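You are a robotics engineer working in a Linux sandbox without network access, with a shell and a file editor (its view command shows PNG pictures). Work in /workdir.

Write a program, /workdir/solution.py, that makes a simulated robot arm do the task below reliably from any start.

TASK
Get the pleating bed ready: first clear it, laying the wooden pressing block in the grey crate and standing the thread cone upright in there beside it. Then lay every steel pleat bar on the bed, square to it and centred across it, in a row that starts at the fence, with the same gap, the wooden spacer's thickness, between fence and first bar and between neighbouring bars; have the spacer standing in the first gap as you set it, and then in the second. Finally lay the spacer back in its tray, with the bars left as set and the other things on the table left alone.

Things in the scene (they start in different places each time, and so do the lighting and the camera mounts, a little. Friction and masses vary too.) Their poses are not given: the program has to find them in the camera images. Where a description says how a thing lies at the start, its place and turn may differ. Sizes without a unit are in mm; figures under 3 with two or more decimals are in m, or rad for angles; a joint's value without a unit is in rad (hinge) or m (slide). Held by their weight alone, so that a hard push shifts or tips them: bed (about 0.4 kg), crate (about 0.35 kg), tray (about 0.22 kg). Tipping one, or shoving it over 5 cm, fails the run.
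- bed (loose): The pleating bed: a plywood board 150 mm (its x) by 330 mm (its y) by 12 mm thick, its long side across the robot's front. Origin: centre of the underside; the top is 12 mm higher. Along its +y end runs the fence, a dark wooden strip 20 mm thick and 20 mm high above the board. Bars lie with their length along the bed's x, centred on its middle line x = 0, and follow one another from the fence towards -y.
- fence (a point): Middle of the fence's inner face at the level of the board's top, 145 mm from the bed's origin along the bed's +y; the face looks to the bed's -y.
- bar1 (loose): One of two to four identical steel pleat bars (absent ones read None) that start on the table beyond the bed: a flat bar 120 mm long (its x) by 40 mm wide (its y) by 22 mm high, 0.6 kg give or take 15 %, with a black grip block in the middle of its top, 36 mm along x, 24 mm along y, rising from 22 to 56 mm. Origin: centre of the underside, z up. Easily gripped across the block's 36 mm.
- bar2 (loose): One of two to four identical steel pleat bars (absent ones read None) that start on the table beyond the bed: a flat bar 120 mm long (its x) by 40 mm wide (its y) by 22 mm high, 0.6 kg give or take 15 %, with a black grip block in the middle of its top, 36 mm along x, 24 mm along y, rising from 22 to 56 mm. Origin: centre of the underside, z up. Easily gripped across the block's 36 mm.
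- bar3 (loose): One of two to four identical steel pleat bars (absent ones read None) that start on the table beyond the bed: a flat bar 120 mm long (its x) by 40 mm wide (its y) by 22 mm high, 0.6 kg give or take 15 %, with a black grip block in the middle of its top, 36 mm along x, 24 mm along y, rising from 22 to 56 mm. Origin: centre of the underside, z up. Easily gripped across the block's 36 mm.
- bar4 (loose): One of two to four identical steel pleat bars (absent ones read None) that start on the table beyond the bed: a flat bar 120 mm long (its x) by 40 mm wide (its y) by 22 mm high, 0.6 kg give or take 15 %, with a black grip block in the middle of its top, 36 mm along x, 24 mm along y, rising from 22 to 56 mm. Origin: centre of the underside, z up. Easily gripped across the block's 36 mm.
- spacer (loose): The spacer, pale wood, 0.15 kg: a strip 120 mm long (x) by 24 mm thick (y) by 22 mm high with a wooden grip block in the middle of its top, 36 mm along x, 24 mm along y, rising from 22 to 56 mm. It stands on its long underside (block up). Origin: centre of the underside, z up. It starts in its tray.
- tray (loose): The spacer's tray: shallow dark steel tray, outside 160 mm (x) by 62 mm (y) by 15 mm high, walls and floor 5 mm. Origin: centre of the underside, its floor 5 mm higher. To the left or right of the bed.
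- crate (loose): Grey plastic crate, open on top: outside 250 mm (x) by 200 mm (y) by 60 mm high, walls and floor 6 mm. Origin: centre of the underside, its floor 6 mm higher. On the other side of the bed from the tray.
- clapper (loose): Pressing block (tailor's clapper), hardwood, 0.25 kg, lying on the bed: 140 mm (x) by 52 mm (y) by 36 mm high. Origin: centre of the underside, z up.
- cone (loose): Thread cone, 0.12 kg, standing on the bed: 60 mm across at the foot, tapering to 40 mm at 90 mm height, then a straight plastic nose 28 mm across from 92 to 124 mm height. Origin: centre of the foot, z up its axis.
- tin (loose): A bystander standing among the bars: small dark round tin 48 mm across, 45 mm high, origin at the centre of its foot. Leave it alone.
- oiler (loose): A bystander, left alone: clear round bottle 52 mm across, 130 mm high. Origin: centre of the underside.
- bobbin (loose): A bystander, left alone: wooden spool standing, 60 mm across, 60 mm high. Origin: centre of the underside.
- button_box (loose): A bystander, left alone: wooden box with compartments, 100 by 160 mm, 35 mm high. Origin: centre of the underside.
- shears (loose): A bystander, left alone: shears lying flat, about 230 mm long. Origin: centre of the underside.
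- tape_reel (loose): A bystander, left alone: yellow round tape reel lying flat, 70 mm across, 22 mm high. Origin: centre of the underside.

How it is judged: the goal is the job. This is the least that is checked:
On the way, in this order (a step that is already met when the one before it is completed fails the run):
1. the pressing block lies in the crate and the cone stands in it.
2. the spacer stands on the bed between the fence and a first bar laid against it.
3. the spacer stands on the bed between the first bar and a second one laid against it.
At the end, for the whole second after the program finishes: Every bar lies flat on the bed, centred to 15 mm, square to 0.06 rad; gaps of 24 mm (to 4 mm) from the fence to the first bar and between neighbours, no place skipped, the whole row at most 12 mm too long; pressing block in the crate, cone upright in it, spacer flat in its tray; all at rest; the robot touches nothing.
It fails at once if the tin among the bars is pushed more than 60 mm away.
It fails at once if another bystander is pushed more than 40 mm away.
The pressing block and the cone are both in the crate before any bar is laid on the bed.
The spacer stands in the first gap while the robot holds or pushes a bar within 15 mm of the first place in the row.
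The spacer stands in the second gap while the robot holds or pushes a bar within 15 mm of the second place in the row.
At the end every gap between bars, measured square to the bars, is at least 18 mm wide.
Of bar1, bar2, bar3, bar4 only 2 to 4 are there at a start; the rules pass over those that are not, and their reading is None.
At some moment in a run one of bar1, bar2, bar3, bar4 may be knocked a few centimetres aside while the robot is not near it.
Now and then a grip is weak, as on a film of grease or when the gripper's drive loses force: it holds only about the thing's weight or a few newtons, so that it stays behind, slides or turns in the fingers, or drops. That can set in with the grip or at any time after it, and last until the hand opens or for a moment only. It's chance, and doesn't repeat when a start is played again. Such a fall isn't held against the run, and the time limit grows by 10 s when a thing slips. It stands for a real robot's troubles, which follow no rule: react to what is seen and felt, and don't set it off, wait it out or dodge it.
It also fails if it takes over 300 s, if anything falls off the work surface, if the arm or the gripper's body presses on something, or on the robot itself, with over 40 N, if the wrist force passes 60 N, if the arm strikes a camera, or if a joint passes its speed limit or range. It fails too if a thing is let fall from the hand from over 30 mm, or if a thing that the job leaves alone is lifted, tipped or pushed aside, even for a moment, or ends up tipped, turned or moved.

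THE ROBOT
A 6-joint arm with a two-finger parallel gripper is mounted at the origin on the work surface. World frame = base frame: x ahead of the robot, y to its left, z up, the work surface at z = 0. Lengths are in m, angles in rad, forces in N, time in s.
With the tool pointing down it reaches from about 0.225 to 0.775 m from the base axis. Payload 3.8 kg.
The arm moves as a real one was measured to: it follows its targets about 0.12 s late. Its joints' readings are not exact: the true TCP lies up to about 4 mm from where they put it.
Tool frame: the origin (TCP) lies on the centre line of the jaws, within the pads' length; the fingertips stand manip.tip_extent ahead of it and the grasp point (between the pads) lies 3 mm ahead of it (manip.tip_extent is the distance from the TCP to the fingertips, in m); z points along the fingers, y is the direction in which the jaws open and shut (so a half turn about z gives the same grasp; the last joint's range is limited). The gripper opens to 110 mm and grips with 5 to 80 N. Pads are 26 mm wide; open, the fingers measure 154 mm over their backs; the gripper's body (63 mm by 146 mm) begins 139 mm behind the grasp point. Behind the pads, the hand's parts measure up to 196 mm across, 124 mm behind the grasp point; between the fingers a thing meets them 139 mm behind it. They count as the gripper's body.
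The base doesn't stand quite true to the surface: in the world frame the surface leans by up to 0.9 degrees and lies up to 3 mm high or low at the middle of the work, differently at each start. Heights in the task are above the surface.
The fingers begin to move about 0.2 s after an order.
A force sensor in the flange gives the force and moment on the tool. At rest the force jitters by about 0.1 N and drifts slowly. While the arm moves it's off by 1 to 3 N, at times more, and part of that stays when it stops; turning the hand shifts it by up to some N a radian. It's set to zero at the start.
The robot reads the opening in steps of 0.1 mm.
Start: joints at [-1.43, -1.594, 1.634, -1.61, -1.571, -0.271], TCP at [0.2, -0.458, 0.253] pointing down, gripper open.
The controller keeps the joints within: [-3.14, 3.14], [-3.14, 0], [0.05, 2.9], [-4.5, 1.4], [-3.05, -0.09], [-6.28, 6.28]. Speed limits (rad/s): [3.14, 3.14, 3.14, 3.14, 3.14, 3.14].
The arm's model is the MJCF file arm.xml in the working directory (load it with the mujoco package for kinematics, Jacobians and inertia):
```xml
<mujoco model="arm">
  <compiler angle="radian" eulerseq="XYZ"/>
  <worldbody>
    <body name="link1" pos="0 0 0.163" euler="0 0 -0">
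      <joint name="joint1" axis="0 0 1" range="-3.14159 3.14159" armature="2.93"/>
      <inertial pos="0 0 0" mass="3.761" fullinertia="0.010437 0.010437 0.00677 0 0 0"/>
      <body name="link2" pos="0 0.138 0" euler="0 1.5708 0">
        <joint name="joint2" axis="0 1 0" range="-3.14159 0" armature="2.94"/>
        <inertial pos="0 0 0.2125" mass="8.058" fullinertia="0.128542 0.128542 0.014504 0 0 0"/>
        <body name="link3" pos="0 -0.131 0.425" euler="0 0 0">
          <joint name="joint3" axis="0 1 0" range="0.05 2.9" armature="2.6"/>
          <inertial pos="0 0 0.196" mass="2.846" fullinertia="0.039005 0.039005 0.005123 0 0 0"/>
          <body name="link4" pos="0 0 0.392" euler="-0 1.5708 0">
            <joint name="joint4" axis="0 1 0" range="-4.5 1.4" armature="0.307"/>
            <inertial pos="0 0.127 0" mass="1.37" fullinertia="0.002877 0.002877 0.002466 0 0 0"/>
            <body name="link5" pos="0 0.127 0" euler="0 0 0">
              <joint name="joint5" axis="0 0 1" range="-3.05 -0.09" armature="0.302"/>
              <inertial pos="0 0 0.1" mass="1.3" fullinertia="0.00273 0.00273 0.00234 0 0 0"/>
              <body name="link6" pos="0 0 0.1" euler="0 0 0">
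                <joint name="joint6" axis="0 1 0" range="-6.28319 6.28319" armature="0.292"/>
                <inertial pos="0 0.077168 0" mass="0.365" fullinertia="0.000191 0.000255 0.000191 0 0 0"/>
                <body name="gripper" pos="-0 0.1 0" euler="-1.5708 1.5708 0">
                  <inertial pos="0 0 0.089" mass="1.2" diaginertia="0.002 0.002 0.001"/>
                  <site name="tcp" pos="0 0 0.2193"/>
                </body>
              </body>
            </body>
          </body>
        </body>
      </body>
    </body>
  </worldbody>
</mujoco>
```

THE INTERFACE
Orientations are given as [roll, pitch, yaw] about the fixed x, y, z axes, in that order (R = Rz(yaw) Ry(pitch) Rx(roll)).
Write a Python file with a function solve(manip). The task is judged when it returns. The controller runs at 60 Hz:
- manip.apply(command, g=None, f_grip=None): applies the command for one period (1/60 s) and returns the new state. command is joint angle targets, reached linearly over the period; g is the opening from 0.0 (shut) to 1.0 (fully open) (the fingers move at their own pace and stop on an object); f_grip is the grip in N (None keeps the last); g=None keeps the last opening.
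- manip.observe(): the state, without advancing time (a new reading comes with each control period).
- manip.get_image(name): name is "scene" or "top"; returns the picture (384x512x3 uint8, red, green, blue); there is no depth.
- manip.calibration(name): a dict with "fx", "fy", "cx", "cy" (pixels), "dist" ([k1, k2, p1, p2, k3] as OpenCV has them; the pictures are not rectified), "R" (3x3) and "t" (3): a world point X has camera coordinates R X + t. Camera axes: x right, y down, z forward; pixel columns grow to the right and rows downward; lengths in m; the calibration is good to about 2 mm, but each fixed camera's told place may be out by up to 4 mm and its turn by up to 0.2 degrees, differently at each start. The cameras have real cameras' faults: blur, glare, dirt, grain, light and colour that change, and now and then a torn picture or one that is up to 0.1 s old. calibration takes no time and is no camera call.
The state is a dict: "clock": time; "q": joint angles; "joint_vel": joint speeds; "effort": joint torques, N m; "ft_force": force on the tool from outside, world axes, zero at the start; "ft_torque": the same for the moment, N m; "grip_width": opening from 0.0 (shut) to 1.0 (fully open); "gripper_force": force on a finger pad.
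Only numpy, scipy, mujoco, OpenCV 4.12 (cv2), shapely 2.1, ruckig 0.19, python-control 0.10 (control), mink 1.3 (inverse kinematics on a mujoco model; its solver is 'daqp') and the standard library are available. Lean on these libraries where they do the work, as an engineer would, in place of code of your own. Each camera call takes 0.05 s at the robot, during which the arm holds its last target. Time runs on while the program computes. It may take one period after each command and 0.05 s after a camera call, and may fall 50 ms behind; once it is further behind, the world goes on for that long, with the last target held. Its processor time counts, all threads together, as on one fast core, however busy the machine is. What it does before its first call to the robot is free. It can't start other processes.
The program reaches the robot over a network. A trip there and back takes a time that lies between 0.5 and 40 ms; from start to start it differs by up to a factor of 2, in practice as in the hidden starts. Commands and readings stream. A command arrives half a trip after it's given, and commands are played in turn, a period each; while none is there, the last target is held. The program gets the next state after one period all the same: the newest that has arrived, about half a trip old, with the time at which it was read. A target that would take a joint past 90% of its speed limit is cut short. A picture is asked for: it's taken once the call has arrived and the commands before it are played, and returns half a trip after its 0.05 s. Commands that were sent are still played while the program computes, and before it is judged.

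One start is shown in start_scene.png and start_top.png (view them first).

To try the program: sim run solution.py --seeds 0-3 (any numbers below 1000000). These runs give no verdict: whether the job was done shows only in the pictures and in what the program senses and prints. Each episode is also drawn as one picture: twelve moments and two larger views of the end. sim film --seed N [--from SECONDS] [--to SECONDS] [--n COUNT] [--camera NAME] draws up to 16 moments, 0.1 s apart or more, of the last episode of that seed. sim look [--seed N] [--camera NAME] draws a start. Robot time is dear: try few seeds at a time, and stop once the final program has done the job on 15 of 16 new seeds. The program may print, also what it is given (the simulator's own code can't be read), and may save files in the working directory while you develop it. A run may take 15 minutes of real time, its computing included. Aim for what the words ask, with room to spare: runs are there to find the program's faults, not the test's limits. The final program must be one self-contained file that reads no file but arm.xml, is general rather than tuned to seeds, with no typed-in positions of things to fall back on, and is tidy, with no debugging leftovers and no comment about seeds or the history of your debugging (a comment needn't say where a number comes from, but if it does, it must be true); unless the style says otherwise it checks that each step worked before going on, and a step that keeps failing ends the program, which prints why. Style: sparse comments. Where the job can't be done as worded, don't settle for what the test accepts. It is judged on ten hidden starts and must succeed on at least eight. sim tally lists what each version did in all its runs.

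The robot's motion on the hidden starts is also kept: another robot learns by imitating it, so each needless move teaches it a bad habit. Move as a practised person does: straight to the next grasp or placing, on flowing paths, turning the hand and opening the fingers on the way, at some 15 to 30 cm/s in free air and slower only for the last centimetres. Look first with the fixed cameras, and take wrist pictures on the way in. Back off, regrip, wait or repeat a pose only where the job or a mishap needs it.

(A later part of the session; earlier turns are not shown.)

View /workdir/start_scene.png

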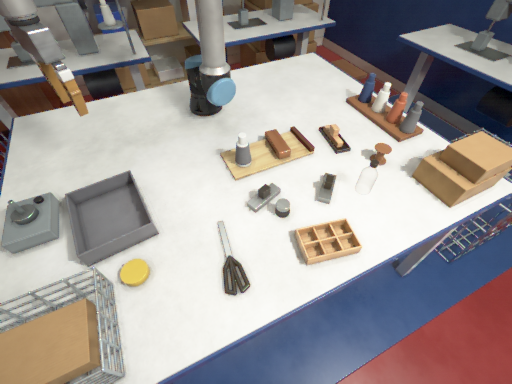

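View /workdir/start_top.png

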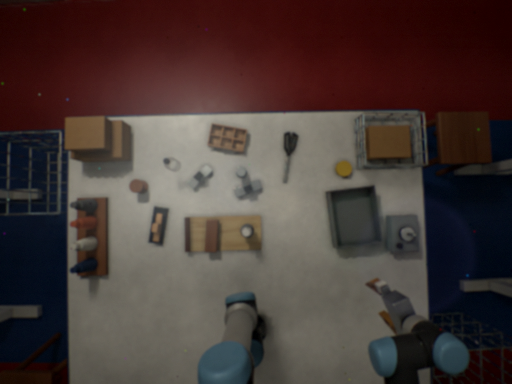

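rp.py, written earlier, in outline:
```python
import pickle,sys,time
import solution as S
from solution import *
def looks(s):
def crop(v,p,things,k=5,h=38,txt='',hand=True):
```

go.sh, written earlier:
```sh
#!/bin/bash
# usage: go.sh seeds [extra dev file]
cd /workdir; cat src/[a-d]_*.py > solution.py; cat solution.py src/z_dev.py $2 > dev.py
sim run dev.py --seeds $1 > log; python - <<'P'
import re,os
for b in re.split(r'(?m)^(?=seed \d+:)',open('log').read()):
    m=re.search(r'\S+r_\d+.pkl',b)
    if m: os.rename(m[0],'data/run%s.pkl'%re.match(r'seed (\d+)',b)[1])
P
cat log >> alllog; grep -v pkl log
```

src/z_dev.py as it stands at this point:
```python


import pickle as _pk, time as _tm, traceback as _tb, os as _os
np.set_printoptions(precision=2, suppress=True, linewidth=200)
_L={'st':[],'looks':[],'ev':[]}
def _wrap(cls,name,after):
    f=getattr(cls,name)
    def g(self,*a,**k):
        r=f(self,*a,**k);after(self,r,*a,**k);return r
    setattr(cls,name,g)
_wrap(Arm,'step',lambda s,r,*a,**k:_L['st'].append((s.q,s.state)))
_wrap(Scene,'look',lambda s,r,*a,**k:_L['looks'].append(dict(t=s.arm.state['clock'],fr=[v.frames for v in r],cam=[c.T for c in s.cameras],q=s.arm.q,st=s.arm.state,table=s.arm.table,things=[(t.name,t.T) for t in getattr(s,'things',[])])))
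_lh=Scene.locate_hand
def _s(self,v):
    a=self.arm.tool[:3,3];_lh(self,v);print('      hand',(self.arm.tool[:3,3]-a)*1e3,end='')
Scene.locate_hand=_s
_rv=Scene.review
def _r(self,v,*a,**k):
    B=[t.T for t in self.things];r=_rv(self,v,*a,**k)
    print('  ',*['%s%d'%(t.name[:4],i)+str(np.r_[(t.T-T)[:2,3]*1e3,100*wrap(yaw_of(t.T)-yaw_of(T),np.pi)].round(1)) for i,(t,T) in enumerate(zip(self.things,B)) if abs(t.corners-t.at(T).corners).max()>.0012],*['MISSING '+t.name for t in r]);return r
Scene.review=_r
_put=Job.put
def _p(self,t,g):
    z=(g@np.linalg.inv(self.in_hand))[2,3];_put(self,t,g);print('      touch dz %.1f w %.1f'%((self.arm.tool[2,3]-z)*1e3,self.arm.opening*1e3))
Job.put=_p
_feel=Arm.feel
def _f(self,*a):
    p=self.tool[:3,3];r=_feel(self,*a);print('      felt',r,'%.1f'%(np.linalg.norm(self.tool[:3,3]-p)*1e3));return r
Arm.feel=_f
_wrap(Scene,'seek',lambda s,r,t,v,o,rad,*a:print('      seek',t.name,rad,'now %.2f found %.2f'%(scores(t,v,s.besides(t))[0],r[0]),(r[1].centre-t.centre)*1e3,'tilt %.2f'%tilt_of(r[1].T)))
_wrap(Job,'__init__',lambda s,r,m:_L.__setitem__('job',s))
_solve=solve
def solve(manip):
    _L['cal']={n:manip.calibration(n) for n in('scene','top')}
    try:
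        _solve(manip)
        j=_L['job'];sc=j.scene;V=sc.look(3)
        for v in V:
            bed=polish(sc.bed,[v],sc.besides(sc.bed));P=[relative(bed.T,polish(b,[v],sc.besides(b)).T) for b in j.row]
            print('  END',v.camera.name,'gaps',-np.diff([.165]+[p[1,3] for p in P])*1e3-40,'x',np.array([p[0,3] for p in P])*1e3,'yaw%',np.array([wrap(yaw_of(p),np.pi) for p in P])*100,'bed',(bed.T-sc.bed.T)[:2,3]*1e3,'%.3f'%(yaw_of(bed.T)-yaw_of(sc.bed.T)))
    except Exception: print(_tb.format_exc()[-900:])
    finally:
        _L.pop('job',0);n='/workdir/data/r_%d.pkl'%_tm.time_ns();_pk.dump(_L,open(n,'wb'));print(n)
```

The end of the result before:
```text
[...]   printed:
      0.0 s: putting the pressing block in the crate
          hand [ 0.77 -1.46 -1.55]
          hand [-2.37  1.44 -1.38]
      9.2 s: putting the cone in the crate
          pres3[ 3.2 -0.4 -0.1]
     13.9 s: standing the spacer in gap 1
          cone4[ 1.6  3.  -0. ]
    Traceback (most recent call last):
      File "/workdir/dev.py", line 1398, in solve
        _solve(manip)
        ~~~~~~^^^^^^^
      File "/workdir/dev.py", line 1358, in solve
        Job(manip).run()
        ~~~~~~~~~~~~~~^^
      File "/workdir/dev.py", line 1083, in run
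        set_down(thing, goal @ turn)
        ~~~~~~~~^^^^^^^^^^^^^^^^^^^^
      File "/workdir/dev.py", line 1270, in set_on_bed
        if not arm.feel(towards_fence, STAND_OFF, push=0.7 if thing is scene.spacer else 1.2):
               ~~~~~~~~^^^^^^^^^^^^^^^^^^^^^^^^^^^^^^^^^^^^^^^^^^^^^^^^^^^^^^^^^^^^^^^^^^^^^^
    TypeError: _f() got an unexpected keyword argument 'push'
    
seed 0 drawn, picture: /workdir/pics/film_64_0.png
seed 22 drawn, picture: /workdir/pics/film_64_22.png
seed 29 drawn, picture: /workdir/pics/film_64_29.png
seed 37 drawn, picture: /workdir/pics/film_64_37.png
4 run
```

```bash
cd /workdir; sed -i 's/def _f(self,\*a):/def _f(self,*a,**k):/; s/_feel(self,\*a)/_feel(self,*a,**k)/' src/z_dev.py; ./go.sh 0; grep -q END log && ./go.sh 22,29,37
```

```text
seed 0: ran (53.36 s, 3.88 s of it while the program computed)
  peaks (forces smoothed over 0.04 s; joint_speed as a share of its limit): {'wrist_N': 10.48, 'joint_speed': 0.55}
  printed:
      0.0 s: putting the pressing block in the crate
          hand [ 0.46 -1.92 -1.74]
      9.2 s: putting the cone in the crate
          pres3[-2.  1.  0.]
     14.1 s: standing the spacer in gap 1
          hand [2.36 0.13 1.02]
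          cone4[-2.1  2.  -0. ]
          felt True 5.9
     21.0 s: setting bar 1
          seek spacer 0.09 now 0.19 found 0.23 [ 10.12 -30.03  -0.88] tilt 0.00
          felt True 4.9
     26.4 s: standing the spacer in gap 2
          felt True 5.6
     30.5 s: setting bar 2
          felt True 3.9
     35.7 s: setting bar 3
          seek spacer 0.09 now 0.21 found 0.22 [ 12.3  -70.33  -0.88] tilt 0.00
     40.6 s: setting bar 4
     46.1 s: laying the spacer in its tray
    The pleating bed is ready.
      fence 144.3
      END scene gaps [23.12 25.36 23.42 23.83] x [-1.51 -2.43 -1.15 -1.49] yaw% [-1.07 -1.37 -0.64  0.72] bed [-0.02 -1.03] -0.001
      END top gaps [21.61 25.65 24.15 23.72] x [-0.87 -1.57  0.05  1.12] yaw% [-1.16 -1.79 -2.89 -0.39] bed [-1.37 -1.59] -0.002
seed 0 drawn, picture: /workdir/pics/film_65_0.png
1 run
seed 22: ran (53.6 s, 2.97 s of it while the program computed)
  peaks (forces smoothed over 0.04 s; joint_speed as a share of its limit): {'wrist_N': 12.11, 'joint_speed': 0.32}
  printed:
      0.0 s: putting the pressing block in the crate
          hand [-0.88  1.17 -1.6 ]
      8.3 s: putting the cone in the crate
          pres3[ 0.9  4.8 -0.7]
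          touch dz 2.4
     12.8 s: standing the spacer in gap 1
          cone4[ 1.2 -6.3  0. ]
          felt True 3.2
     19.9 s: setting bar 1
          felt True 7.3
     25.4 s: standing the spacer in gap 2
          felt True 5.2
     29.6 s: setting bar 2
          felt True 8.1
     35.6 s: setting bar 3
          touch dz -2.7
     40.6 s: setting bar 4
          touch dz -3.1
          seek bed 0.09 now 0.42 found 0.42 [ 0.13 -0.45  0.  ] tilt 0.00
     46.1 s: laying the spacer in its tray
          touch dz 3.4
          spac11[-0.1 -1.9  0.7]
    The pleating bed is ready.
      fence 144.2
      END scene gaps [24.1  23.55 21.32 22.91] x [0.41 0.07 0.37 0.04] yaw% [-1.54 -1.99  0.09  1.03] bed [-0.31 -2.42] 0.003
      END top gaps [23.59 24.01 22.72 22.41] x [-0.38 -0.75  0.56  0.31] yaw% [1.52 0.48 0.04 1.47] bed [ 0.57 -2.41] -0.005
seed 29: ran (43.03 s, 3.18 s of it while the program computed)
  peaks (forces smoothed over 0.04 s; joint_speed as a share of its limit): {'wrist_N': 10.48, 'joint_speed': 0.6}
  printed:
      0.0 s: putting the pressing block in the crate
          hand [ 0.26 -2.51 -1.92]
          touch dz -2.6
          hand [-2.02  1.1  -0.63]
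      9.1 s: putting the cone in the crate
          pres3[ 7.5  4.7 -0.4]
     13.7 s: standing the spacer in gap 1
          hand [ 1.95 -0.18 -0.45]
          cone4[4.4 3.5 0. ]
          touch dz -2.4
          felt True 4.6
          seek bed 0.09 now 0.31 found 0.39 [0.2  2.61 0.  ] tilt 0.00
     21.3 s: setting bar 1
          spac9[ 5.5 -0.8 -0.2]
          felt True 6.4
          seek bar 0.09 now 0.00 found 0.37 [ -2.59 -33.39   0.  ] tilt 0.00
          bar6[ -3.  -33.8  -0. ]
     26.8 s: standing the spacer in gap 2
          seek bed 0.09 now 0.27 found 0.35 [0.5  2.33 0.  ] tilt 0.00
          bar5[ 2.5  0.5 -0.4]
          felt True 3.5
     30.8 s: setting bar 2
          spac9[ 2.5 -0.1 -0.4]
          felt True 4.7
     36.2 s: laying the spacer in its tray
          touch dz 3.8
          tray2[-6.4 -0.1 -0.6]
    The pleating bed is ready.
      fence 145.1
      END scene gaps [23.24 25.14] x [1.42 1.06] yaw% [-0.5   0.82] bed [-0.19 -2.6 ] -0.001
      END top gaps [21.75 24.08] x [ 0.54 -0.05] yaw% [-1.14 -0.32] bed [ 1.28 -2.53] 0.002
seed 37: ran (78.24 s, 3.7 s of it while the program computed)
  peaks (forces smoothed over 0.04 s; joint_speed as a share of its limit): {'wrist_N': 12.03, 'joint_speed': 0.51}
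  printed:
      0.0 s: putting the pressing block in the crate
          hand [ 0.74 -1.45 -1.52]
          touch dz 2.1
          hand [-2.42  1.48 -1.46]
      8.6 s: putting the cone in the crate
          pres3[ 3.2 -0.1 -0.1]
     13.3 s: standing the spacer in gap 1
          cone4[ 1.6  3.1 -0. ]
          felt True 2.2
     20.2 s: setting bar 1
          spac11[6.5 1.8 0.5]
     22.4 s: it slipped out of the fingers
          seek bar 0.09 now 0.00 found 0.49 [ -0.94  -0.57 -71.12] tilt 0.00
          bar7[-0.7 -1.   0.5]
     23.5 s: setting bar 1
          felt True 4.9
     28.2 s: standing the spacer in gap 2
          bar7[ 3.5  4.1 -0.2]
     29.8 s: setting bar 1
          felt True 9.5
     34.3 s: standing the spacer in gap 2
          bar7[ 2.   2.3 -0.1]
     35.8 s: setting bar 1
     39.0 s: standing the spacer in gap 2
     40.8 s: it slipped out of the fingers
          seek spacer 0.09 now 0.00 found 0.21 [  1.55 -63.52 -79.13] tilt 0.00
          MISSING spacer
          seek spacer 0.09 now 0.00 found 0.38 [  0.67  13.93 -79.13] tilt 0.00
          spac11[ 1.1 13.9 -2. ]
     43.5 s: standing the spacer in gap 2
          felt True 6.2
     49.0 s: setting bar 2
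          felt True 5.6
     54.6 s: setting bar 3
          bar5[ 0.5  1.9 -0.2]
     59.1 s: setting bar 4
          touch dz 3.0
     65.6 s: laying the spacer in its tray
          bar8[-0.4  6.3  1.9]
     67.6 s: setting bar 4
     70.5 s: laying the spacer in its tray
          spac11[ 3.5 -3.9  0. ]
    The pleating bed is ready.
      fence 143.0
      END scene gaps [26.69 23.26 24.19 23.66] x [ 0.82 -0.8  -0.62 -0.55] yaw% [-1.37 -1.13  0.21  2.96] bed [-0.23 -0.61] -0.003
      END top gaps [26.44 23.38 25.4  23.5 ] x [-0.7  -2.01 -1.22 -1.11] yaw% [-1.7  -0.63 -1.44  1.54] bed [1.2 0.2] 0.003
seed 22 drawn, picture: /workdir/pics/film_68_22.png
seed 29 drawn, picture: /workdir/pics/film_68_29.png
seed 37 drawn, picture: /workdir/pics/film_68_37.png
3 run
```

```bash
cd /workdir; cat > t11.py <<'E'
from rp import *
s=sys.argv[1];a0,b0=map(float,sys.argv[2:4]);I=[];B=None
for t,a,V,T in looks(s):
    B=T[0].T if B is None else B
    if a0<t<b0:
        o='%.1f tool'%t+str((relative(B,a.tool)[:2,3]*1e3).round(1))
        for i,th in enumerate(T):
            if i==0 or (th.shape in(BAR,SPACER) and th.T[2,3]>.009):
                O=[x for x in T if x is not th];f=lambda u:'%.1f,%.1f'%tuple(relative(B,u.T)[:2,3]*1e3)
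                o+=' |%s%d %s '%(th.name[:3],i,f(th))+' '.join(v.camera.name[0].upper()+' '+f(refine(th,[v],O))+'/'+f(polish(th,[v],O)) for v in V if v.exposure(th)>.8)
        print(o);I.append(crop(V[0],transform(B,np.array([0,.07,.02])),T,7,34,'%.1f'%t))
sheet(I[:12],4)
E
python t11.py 37 15 57; python t11.py 37 72 99; cp pics/z.png pics/z2.png; python t11.py 22 15 99;  python t11.py 37 19 57 >/dev/null
```

View /workdir/pics/z.png

```text
16.7 tool[-128.   378.2] |bed0 -0.3,0.8 S -0.6,1.6/-0.0,0.6 T 1.1,1.1/1.2,-0.8
19.9 tool[ -0.8 130.1] |bed0 -0.3,1.1 S 0.1,1.2/0.8,1.2 |spa11 -0.8,132.1 
21.7 tool[ 89.2 267.1] |bed0 -0.3,1.1 S 0.1,0.7/1.0,0.7 |spa11 -0.8,132.1 S 5.3,133.7/5.5,133.6
23.5 tool[ 90.4 265.1] |bed0 -0.1,1.0 S -0.3,0.5/0.6,1.0 |bar7 88.9,266.2 S 98.1,263.7/91.4,267.3 |spa11 5.7,133.7 S 5.4,133.8/5.6,133.6
24.8 tool[ 88.2 265.2] |bed0 -0.1,0.9 S 0.2,0.8/1.1,0.8 |spa11 5.5,133.7 S 5.8,133.8/5.2,133.5
28.0 tool[-1.  99.1] |bed0 0.1,0.9 S -0.1,1.0/0.8,1.2 |bar7 -1.0,99.4  |spa11 5.6,133.7 
29.2 tool[  5.6 133.7] |bed0 0.1,0.9 S 0.0,1.2/0.9,1.8 |bar7 -1.0,99.4 S 2.3,102.3/4.4,102.5 |spa11 5.6,133.7 
29.5 tool[  8. 133.] |bed0 0.1,0.9 S 0.0,1.0/0.6,1.3 |bar7 2.6,103.4 S 3.1,103.3/4.1,103.3 |spa11 8.1,133.8 
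30.7 tool[  2.8 103.4] |bed0 0.1,0.9 S -0.0,0.9/0.6,1.2 |bar7 2.7,103.4  |spa11 8.1,133.8 
34.0 tool[ -1.  103.5] |bed0 0.1,0.9 S -0.2,1.2/0.7,1.1 |bar7 -1.1,101.7  |spa11 8.1,133.8 
35.3 tool[  8.1 133.8] |bed0 0.1,0.9  |bar7 -1.1,101.7 S 0.9,103.6/2.2,103.0 |spa11 8.1,133.8 
35.5 tool[  8.9 133.5] |bed0 0.1,0.9 S -0.1,1.4/0.5,1.2 |bar7 1.0,103.9 S 0.7,103.6/1.3,103.6 |spa11 9.0,133.8 
36.8 tool[  0.9 103.8] |bed0 0.1,0.9 S -0.1,1.3/0.6,1.1 |bar7 0.8,103.9  |spa11 9.0,133.8 
38.7 tool[ -0.6 100. ] |bed0 0.1,0.9 S -0.2,1.3/0.7,1.0 |bar7 -0.6,100.0  |spa11 9.0,133.8 
40.0 tool[  9.  133.8] |bed0 0.1,0.9  |bar7 -0.6,100.0 S 0.7,99.7/2.4,98.7 |spa11 9.0,133.8 
41.5 tool[  8.  121.9] |bed0 0.1,0.9 S -0.4,1.5/0.2,2.2 |bar7 0.9,99.4 S 0.7,98.6/2.3,98.7 |spa11 8.0,122.1 
43.5 tool[-231.   124.3] |bed0 -0.1,1.1 S -0.5,1.3/-0.1,2.1 T 1.5,3.7/1.8,2.1 |bar7 0.7,99.0 S 0.7,98.2/2.2,98.7 T 0.2,100.6/0.4,98.1 |spa11 8.0,122.1 S 9.7,122.4/8.4,120.9 T 8.3,123.7/8.8,129.8
45.8 tool[  9.6 135.9] |bed0 -0.2,1.2 S -0.1,1.3/1.0,1.6 |bar7 0.6,99.0 S 0.9,99.0/2.6,98.6 |spa11 9.6,135.9 
48.8 tool[-0.6 67.2] |bed0 -0.2,1.2 S -0.2,1.7/0.6,0.4 |bar7 0.6,99.0  |spa11 -0.7,67.1 
50.8 tool[185.4 185.7] |bed0 -0.1,1.4 S -0.5,2.5/0.2,1.2 |bar7 0.6,99.0 S 0.2,97.9/1.5,97.9 |spa11 -0.7,67.1 S 0.1,66.6/1.1,67.2
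54.4 tool[-1.2 34.3] |bed0 -0.2,1.6 S -0.3,2.0/0.5,0.7 |bar5 -1.2,34.4  |bar7 0.4,98.5  |spa11 0.4,66.7 
56.5 tool[ 108.1 -202.7] |bed0 -0.2,1.7 T 1.2,1.2/1.3,0.8 |bar5 -1.2,34.4 S -1.0,36.6/0.8,35.6 T -1.1,35.7/-0.8,35.7 |bar7 0.4,98.5 S 0.3,98.0/1.3,98.0 T -0.4,100.6/-0.1,100.9 |spa11 0.4,66.7 S 0.1,67.9/1.1,68.0 T -0.6,69.4/-1.6,70.4
75.0 tool[-123.6  377.7] |bed0 -0.1,1.6 S -0.6,2.1/-0.3,0.7 T 1.0,1.9/0.2,3.0 |bar5 -1.2,36.7 S -1.4,36.2/-0.5,35.2 T -1.2,37.3/-1.8,35.9 |bar6 -0.6,-27.8 S -1.0,-28.0/-0.9,-28.3 T 0.2,-28.1/0.4,-29.9 |bar7 0.2,98.2 S -0.1,99.6/0.9,98.6 T -0.6,100.5/-0.3,99.7 |bar8 -0.2,-91.7 S -0.8,-91.6/-0.1,-91.7 T 0.7,-91.8/0.3,-91.9
76.0 tool[-123.7  377.6] |bed0 -0.2,1.8 S -0.6,1.7/-0.2,0.7 T 1.3,1.6/0.4,2.9 |bar5 -1.3,36.6 S -1.5,36.4/-0.6,35.3 T -1.1,37.3/-2.1,35.9 |bar6 -0.6,-27.9 S -1.1,-27.6/-0.8,-28.4 T -0.0,-28.2/0.1,-29.7 |bar7 -0.0,98.9 S -0.2,99.6/0.6,98.7 T -0.5,100.4/-0.6,99.9 |bar8 -0.2,-91.7 S -1.0,-91.7/-0.2,-91.7 T 0.6,-91.9/-0.1,-92.1
76.0 tool[-123.4  377.7] |bed0 -0.3,1.7 S -0.6,1.7/-0.2,0.7 T 1.1,1.6/0.3,2.7 |bar5 -1.4,36.5 S -1.5,36.4/-0.6,35.3 T -1.2,37.3/-2.2,36.1 |bar6 -0.6,-27.8 S -1.1,-27.6/-0.8,-28.5 T 0.0,-28.0/0.2,-29.7 |bar7 -0.2,99.3 S -0.2,99.7/0.7,98.7 T -0.6,100.5/-0.4,100.0 |bar8 -0.2,-91.7 S -1.1,-91.7/-0.3,-91.7 T 0.7,-91.9/-0.2,-92.1
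16.2 tool[-24.2 395.3] |bed0 0.2,1.1 S -0.1,2.0/-0.3,-0.8 T 2.7,-1.0/0.8,-0.9
19.6 tool[  0.1 131.4] |bed0 0.1,1.2 S 0.2,3.3/-0.3,-0.1 |spa11 0.0,132.8 
21.5 tool[171.8  55.8] |bed0 0.1,1.2  |spa11 0.0,132.8 
25.1 tool[ -0.7 101.5] |bed0 0.1,1.2 S 0.3,3.4/-0.7,-0.1 |bar5 -0.8,101.4  |spa11 0.0,132.8 
26.4 tool[  0.1 132.8] |bed0 0.1,1.2 S 0.3,3.6/-0.3,0.1 |bar5 -0.8,101.4 S -0.2,101.9/-0.0,101.4 |spa11 0.0,132.8 
29.3 tool[-0.  68.2] |bed0 0.1,1.2 S 0.3,2.8/-1.1,-0.2 |bar5 0.4,101.4  |spa11 -0.0,69.0 
31.4 tool[199.  -81.5] |bed0 0.3,1.8  |bar5 0.4,101.4 S 0.5,100.4/0.2,100.7 T 1.3,100.8/2.1,100.5 |spa11 -0.0,69.0 T 2.0,70.5/0.0,69.0
35.4 tool[-0.6 39. ] |bed0 0.3,1.8 S 0.4,2.8/-1.0,-0.1 |bar5 0.5,100.9  |bar6 -0.6,38.0  |spa11 1.5,69.0 
37.4 tool[180.8 203.1] |bed0 0.4,1.9 S 0.1,3.2/0.0,0.4 |bar5 0.5,100.9 S -3.0,99.9/1.0,99.6 |bar6 -0.6,38.0 S -0.2,38.3/0.2,38.0 |spa11 1.5,69.0 S 1.8,69.1/2.5,69.0
40.3 tool[  0.  -25.7] |bed0 0.3,2.3 S 0.4,2.8/-1.1,-0.1 T 2.3,-0.2/1.7,-0.2 |bar5 -0.1,100.3 S 0.4,100.6/0.5,100.7 T 1.2,100.9/2.5,100.4 |bar6 -0.1,38.3 S -0.3,38.9/1.6,38.2 |bar8 0.0,-25.6  |spa11 1.6,69.0 S 1.1,69.4/2.2,69.1 T 2.7,70.7/1.8,70.6
42.6 tool[ 86.9 266.6] |bed0 0.4,2.2 S 0.3,3.0/-1.0,-0.2 |bar5 0.3,100.4 S 0.2,100.7/-0.9,100.9 |bar6 -0.1,38.3 S -0.0,38.5/1.7,37.6 T 0.5,38.2/0.3,36.9 |bar8 0.0,-25.6 S 0.3,-24.3/1.4,-23.9 T 1.2,-25.6/1.2,-25.6 |spa11 1.5,69.4 S 1.0,69.4/1.8,69.2 T 3.4,70.5/1.9,69.3
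45.9 tool[  0.2 -88.1] |bed0 0.4,2.5 S 0.4,2.7/-1.2,-0.4 |bar5 0.3,100.4 S 0.4,100.5/0.3,100.7 T 1.4,100.1/2.3,100.1 |bar6 -0.0,38.3 S -0.3,38.6/0.6,37.7 T 0.4,38.1/0.1,35.9 |bar7 0.2,-88.1  |bar8 0.8,-24.3 S 0.4,-24.2/1.8,-24.2 |spa11 1.6,69.4 S 1.4,69.4/2.2,69.2 T 2.8,70.4/1.1,69.3
47.6 tool[ 1.7 69.6] |bed0 0.4,2.5 S 0.4,3.0/-1.4,-0.8 |bar5 0.5,100.4  |bar6 0.0,38.3 S -0.7,38.7/1.1,38.0 |bar7 0.2,-88.1 S 0.2,-87.4/1.5,-86.6 T 0.9,-87.9/-0.1,-87.4 |bar8 0.7,-24.4 S -0.1,-23.9/0.1,-24.2 T 0.8,-25.7/1.0,-25.5 |spa11 1.6,69.6 
50.3 tool[-24.3 394.5] |bed0 0.4,2.6 S 0.3,2.9/-0.6,-0.5 T 1.9,-0.2/0.5,1.6 |bar5 0.5,100.4 S 0.3,100.8/0.2,100.6 T 1.3,101.7/1.7,100.2 |bar6 -0.2,38.5 S -0.1,37.2/0.9,37.2 T 0.4,37.6/0.1,36.6 |bar7 0.7,-87.2 S 0.1,-87.2/1.4,-86.6 T 1.2,-87.8/0.3,-87.5 |bar8 0.5,-24.3 S 0.4,-24.3/1.2,-23.9 T 1.4,-25.3/1.6,-25.3
51.3 tool[-24.1 394.5] |bed0 0.4,2.4 S 0.3,2.9/-0.5,-0.5 T 1.4,-0.3/0.4,1.2 |bar5 0.6,100.6 S 0.4,100.7/0.2,100.7 T 1.0,102.0/1.7,100.3 |bar6 -0.1,37.9 S -0.2,37.3/1.0,37.2 T 0.3,37.6/0.3,36.1 |bar7 0.6,-87.3 S 0.1,-87.2/1.5,-86.6 T 1.1,-87.9/0.5,-87.4 |bar8 0.7,-24.4 S 0.4,-24.3/1.2,-23.9 T 1.2,-25.4/1.6,-25.4
51.3 tool[-24.2 394.5] |bed0 0.4,2.3 S 0.3,2.9/-0.5,-0.4 T 1.6,-0.3/0.2,0.8 |bar5 0.6,100.7 S 0.3,100.8/0.2,100.6 T 1.0,101.9/1.8,100.1 |bar6 -0.1,37.7 S -0.2,37.3/0.9,37.2 T 0.5,37.5/0.4,35.9 |bar7 0.6,-87.3 S 0.1,-87.2/1.5,-86.6 T 1.1,-87.9/0.3,-87.5 |bar8 0.7,-24.5 S 0.4,-24.3/1.2,-23.9 T 1.5,-25.4/1.7,-25.2
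```

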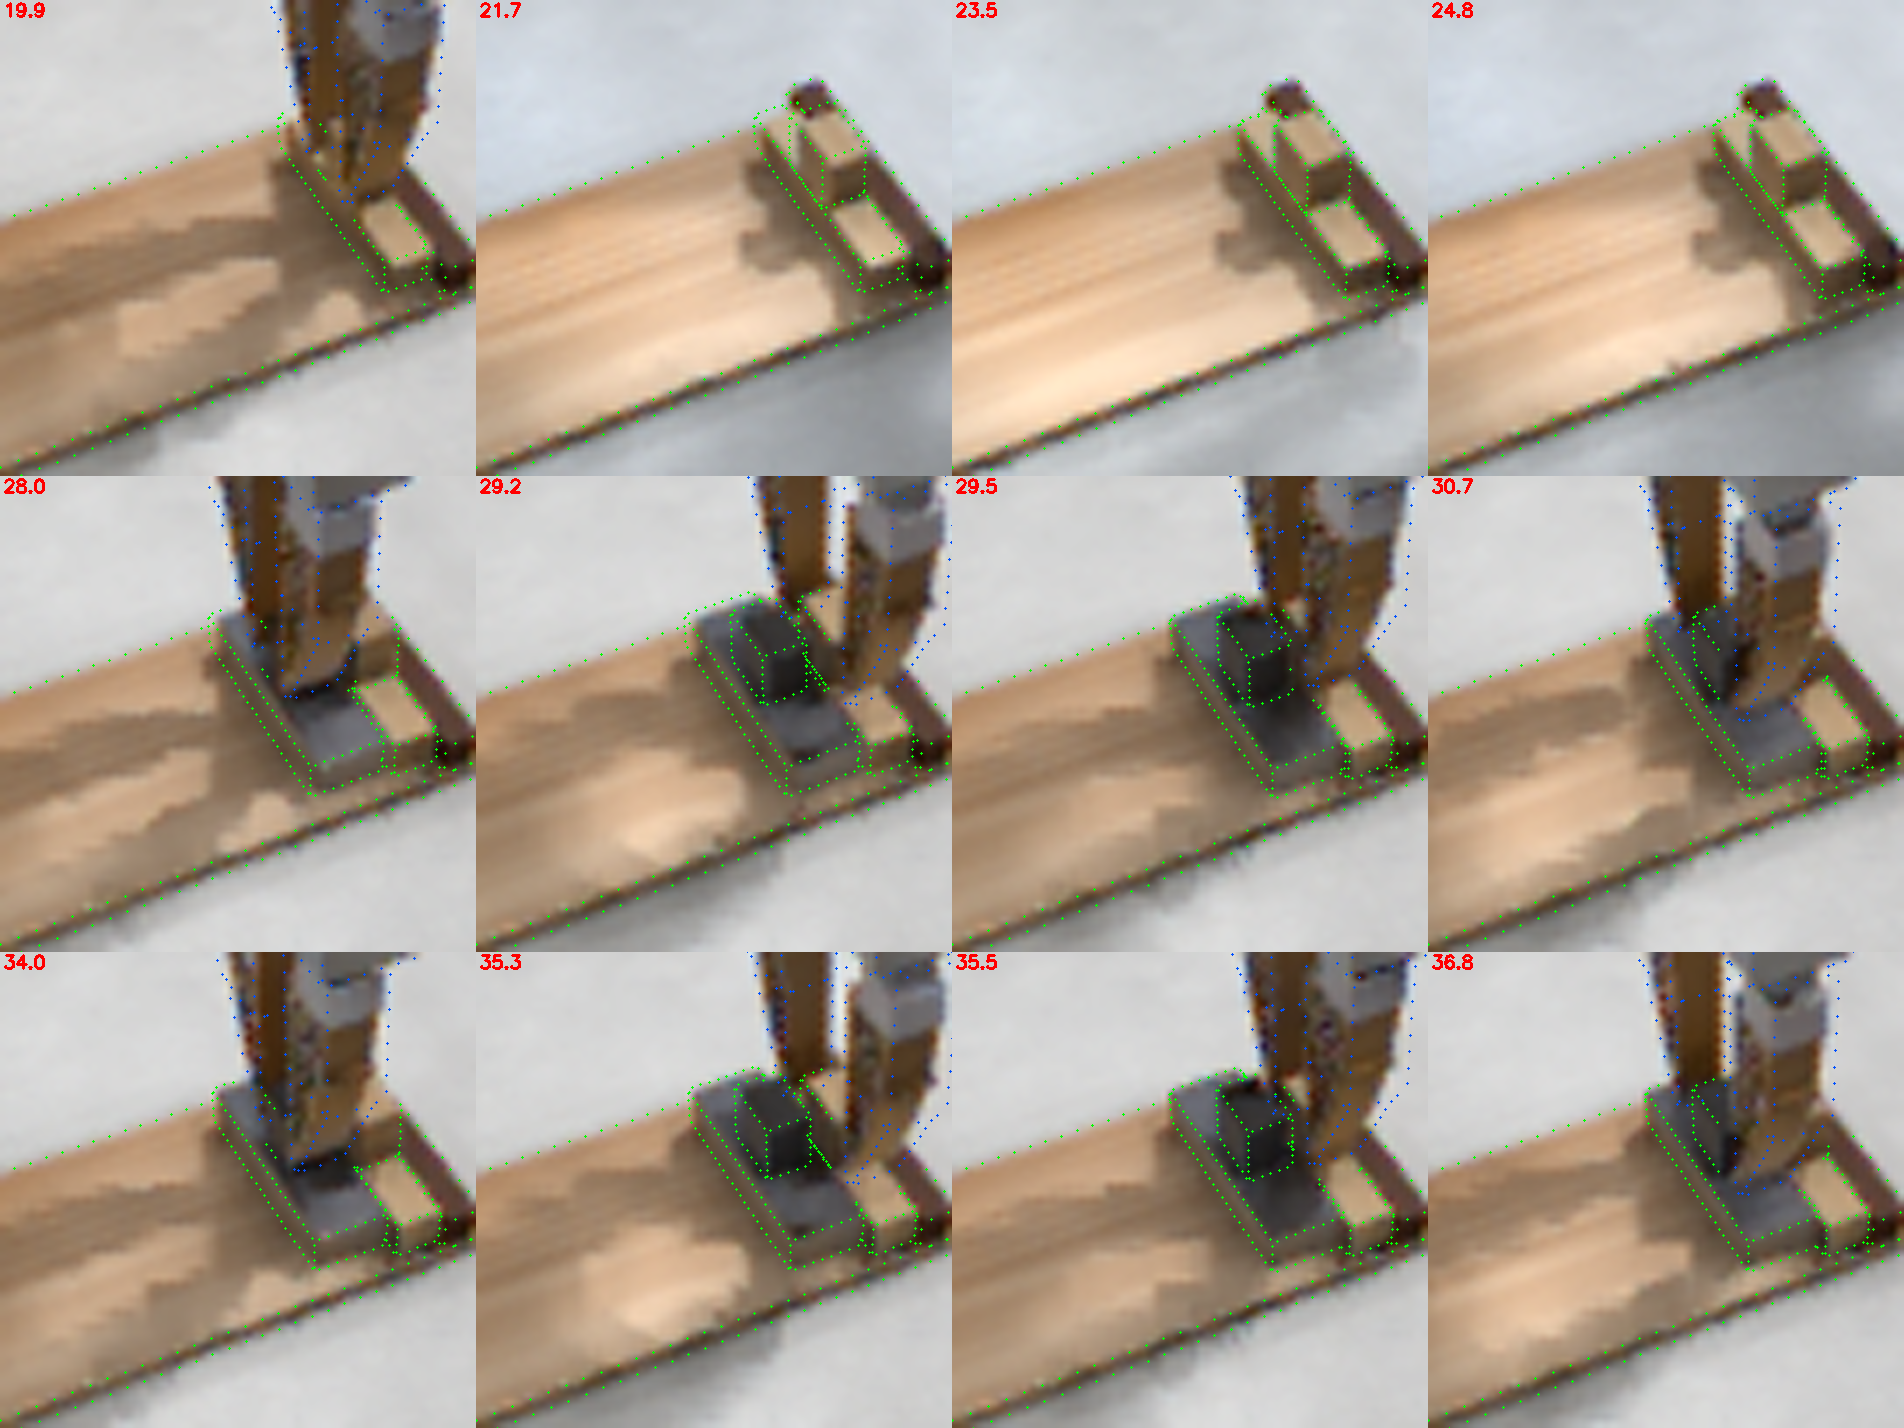

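```bash
cd /workdir; cat > t12.py <<'E'
from rp import *
def prep(s):
    L=list(looks(s));tb=L[0][1].table;D=[]
    for t,a,V,T in L:
        own=a.table;body=a.body();palm=body[2];seen=[]
        for v in V:
            v=View(v.camera,v.frames,body[5:]);seen.append(refine(palm,[v],axes=SLIDING,reaches=(2.5,2,2,1.5,1,1)).centre)
        h=[i for i,x in enumerate(T) if x.shape in(BAR,SPACER) and np.linalg.norm(transform(x.T,UP*.052)-a.tool[:3,3])<.012]
        sg={i:settle(x,V,[o for o in T if o is not x]).T for i,x in enumerate(T) if x.shape in(BAR,SPACER) and x.T[2,3]>.009 and max(v.exposure(x) for v in V)>.85}
        D.append(dict(t=t,W=own@a.tool,seen=seen,eye=[v.camera.eye for v in V],h=h[0] if h else None,T=[x.T for x in T],sg=sg,rel=a.opening<.045))
    return tb,D
from multiprocessing import Pool
R=Pool(4).map(prep,sys.argv[1].split(','))
def run(n0,n1,rot,top,local=0,verbose=0):
    E=[]
    for tb,D in R:
        P=np.diag([.003]*3+[rot/2,rot/2,rot])**2;piv=D[0]['T'][0][:3,3];pend={};ih=None
        def cor(read,seen,dirs,n):
            nonlocal tb,P
            H=np.c_[dirs,np.cross(read-piv,dirs)];m=dirs@(seen-read);w=np.linalg.inv(H@P@H.T+n*n*np.eye(len(H)))
            if m@w@m<25:K=P@H.T@w;x=K@m;tb=tb@pose(piv-x[:3],-x[3:])@pose(-piv);P=P-K@H@P
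        for d in D:
            if d['h'] is not None and d['rel'] and ih is not None and ih[0]==d['h']: pend[d['h']]=(relative(tb,d['W'])@ih[1],d['W'],ih[2])
            for c in range(1+(top>0)):
                p=transform(relative(tb,d['W']),PALM.centre);cor(p,d['seen'][c],null_space([d['eye'][c]-p]).T,((top if c else n0)+n1*(np.linalg.norm((p-piv)[:2])/.38)**2)*MM)
            for i in list(pend):
                if i in d['sg']:
                    T,W,far=pend.pop(i);e=(d['sg'][i]-T)[:2,3]*1e3;t=relative(tb,W);isbar=i<len(d['T'])-1
                    if far and abs(e).max()<9:E.append([isbar,*e,100*wrap(yaw_of(d['sg'][i])-yaw_of(T),np.pi)])
                    cor(t[:3,3],d['sg'][i][:3,3],t[None,:3,1],(.7 if isbar else 1.2)*MM)
            if d['h'] is not None and not d['rel']:
                t=relative(tb,d['W']);p=transform(t,PALM.centre);A=null_space([d['eye'][0]-p]);t=nudged(t,local*A@A.T@(d['seen'][0]-p))
                G=relative(t,d['T'][d['h']]);G[1,3]=0;ih=(d['h'],G,d['T'][d['h']][2,3]<.009);pend.pop(d['h'],0)
    E=np.array(E);b=E[:,0]>0
    print((n0,n1,rot,top,local),b.sum(),'bars',np.sqrt((E[b,1:]**2).mean(0)),'mean',E[b,1:].mean(0),'spacer',np.sqrt((E[~b,1:]**2).mean(0)))
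    if verbose:print(E[b,2])
for p in [(.9,0,.006,0),(.8,1,.006,0),(.8,2.5,.006,0),(.8,5,.006,0),(.8,2.5,.012,0),(.8,2.5,.006,2),(.8,1,.006,1.5),(.8,2.5,.006,0,.6),(.8,2.5,.006,0,1),(.8,2.5,.006,2,.6)]:run(*p)
run(.8,2.5,.006,0,.6,1)
E
OMP_NUM_THREADS=1 python t12.py 0,4,14,22,29,37
```

```text
(0.9, 0, 0.006, 0, 0) 22 bars [0.99 1.69 1.47] mean [ 0.31  0.73 -0.28] spacer [4.25 1.95 0.88]
(0.8, 1, 0.006, 0, 0) 22 bars [0.74 1.65 1.47] mean [ 0.07  0.75 -0.28] spacer [4.18 1.88 0.88]
(0.8, 2.5, 0.006, 0, 0) 22 bars [0.62 1.75 1.47] mean [-0.14  0.86 -0.28] spacer [4.06 1.76 0.88]
(0.8, 5, 0.006, 0, 0) 22 bars [0.61 1.86 1.47] mean [-0.28  0.98 -0.28] spacer [3.98 1.68 0.88]
(0.8, 2.5, 0.012, 0, 0) 22 bars [0.58 1.49 1.47] mean [-0.09  0.44 -0.28] spacer [4.02 1.85 0.88]
(0.8, 2.5, 0.006, 2, 0) 22 bars [0.57 1.73 1.47] mean [-0.24  0.84 -0.28] spacer [2.35 1.8  0.88]
(0.8, 1, 0.006, 1.5, 0) 22 bars [0.61 1.73 1.47] mean [-0.21  0.79 -0.28] spacer [2.09 1.94 0.88]
(0.8, 2.5, 0.006, 0, 0.6) 22 bars [0.63 1.7  1.47] mean [-0.15  0.79 -0.28] spacer [4.07 1.91 0.88]
(0.8, 2.5, 0.006, 0, 1) 22 bars [0.64 1.77 1.47] mean [-0.15  0.75 -0.28] spacer [4.07 2.07 0.88]
(0.8, 2.5, 0.006, 2, 0.6) 22 bars [0.58 1.66 1.47] mean [-0.24  0.76 -0.28] spacer [2.36 1.41 0.88]
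(0.8, 2.5, 0.006, 0, 0.6) 22 bars [0.63 1.7  1.47] mean [-0.15  0.79 -0.28] spacer [4.07 1.91 0.88]
[ 1.28  1.09 -0.39  0.51  1.5   0.48  0.29  1.27 -0.99  1.19 -0.86 -0.95 -0.74 -0.41  0.53  2.04 -0.13  1.02  2.77  1.52  0.45  6.01]
```

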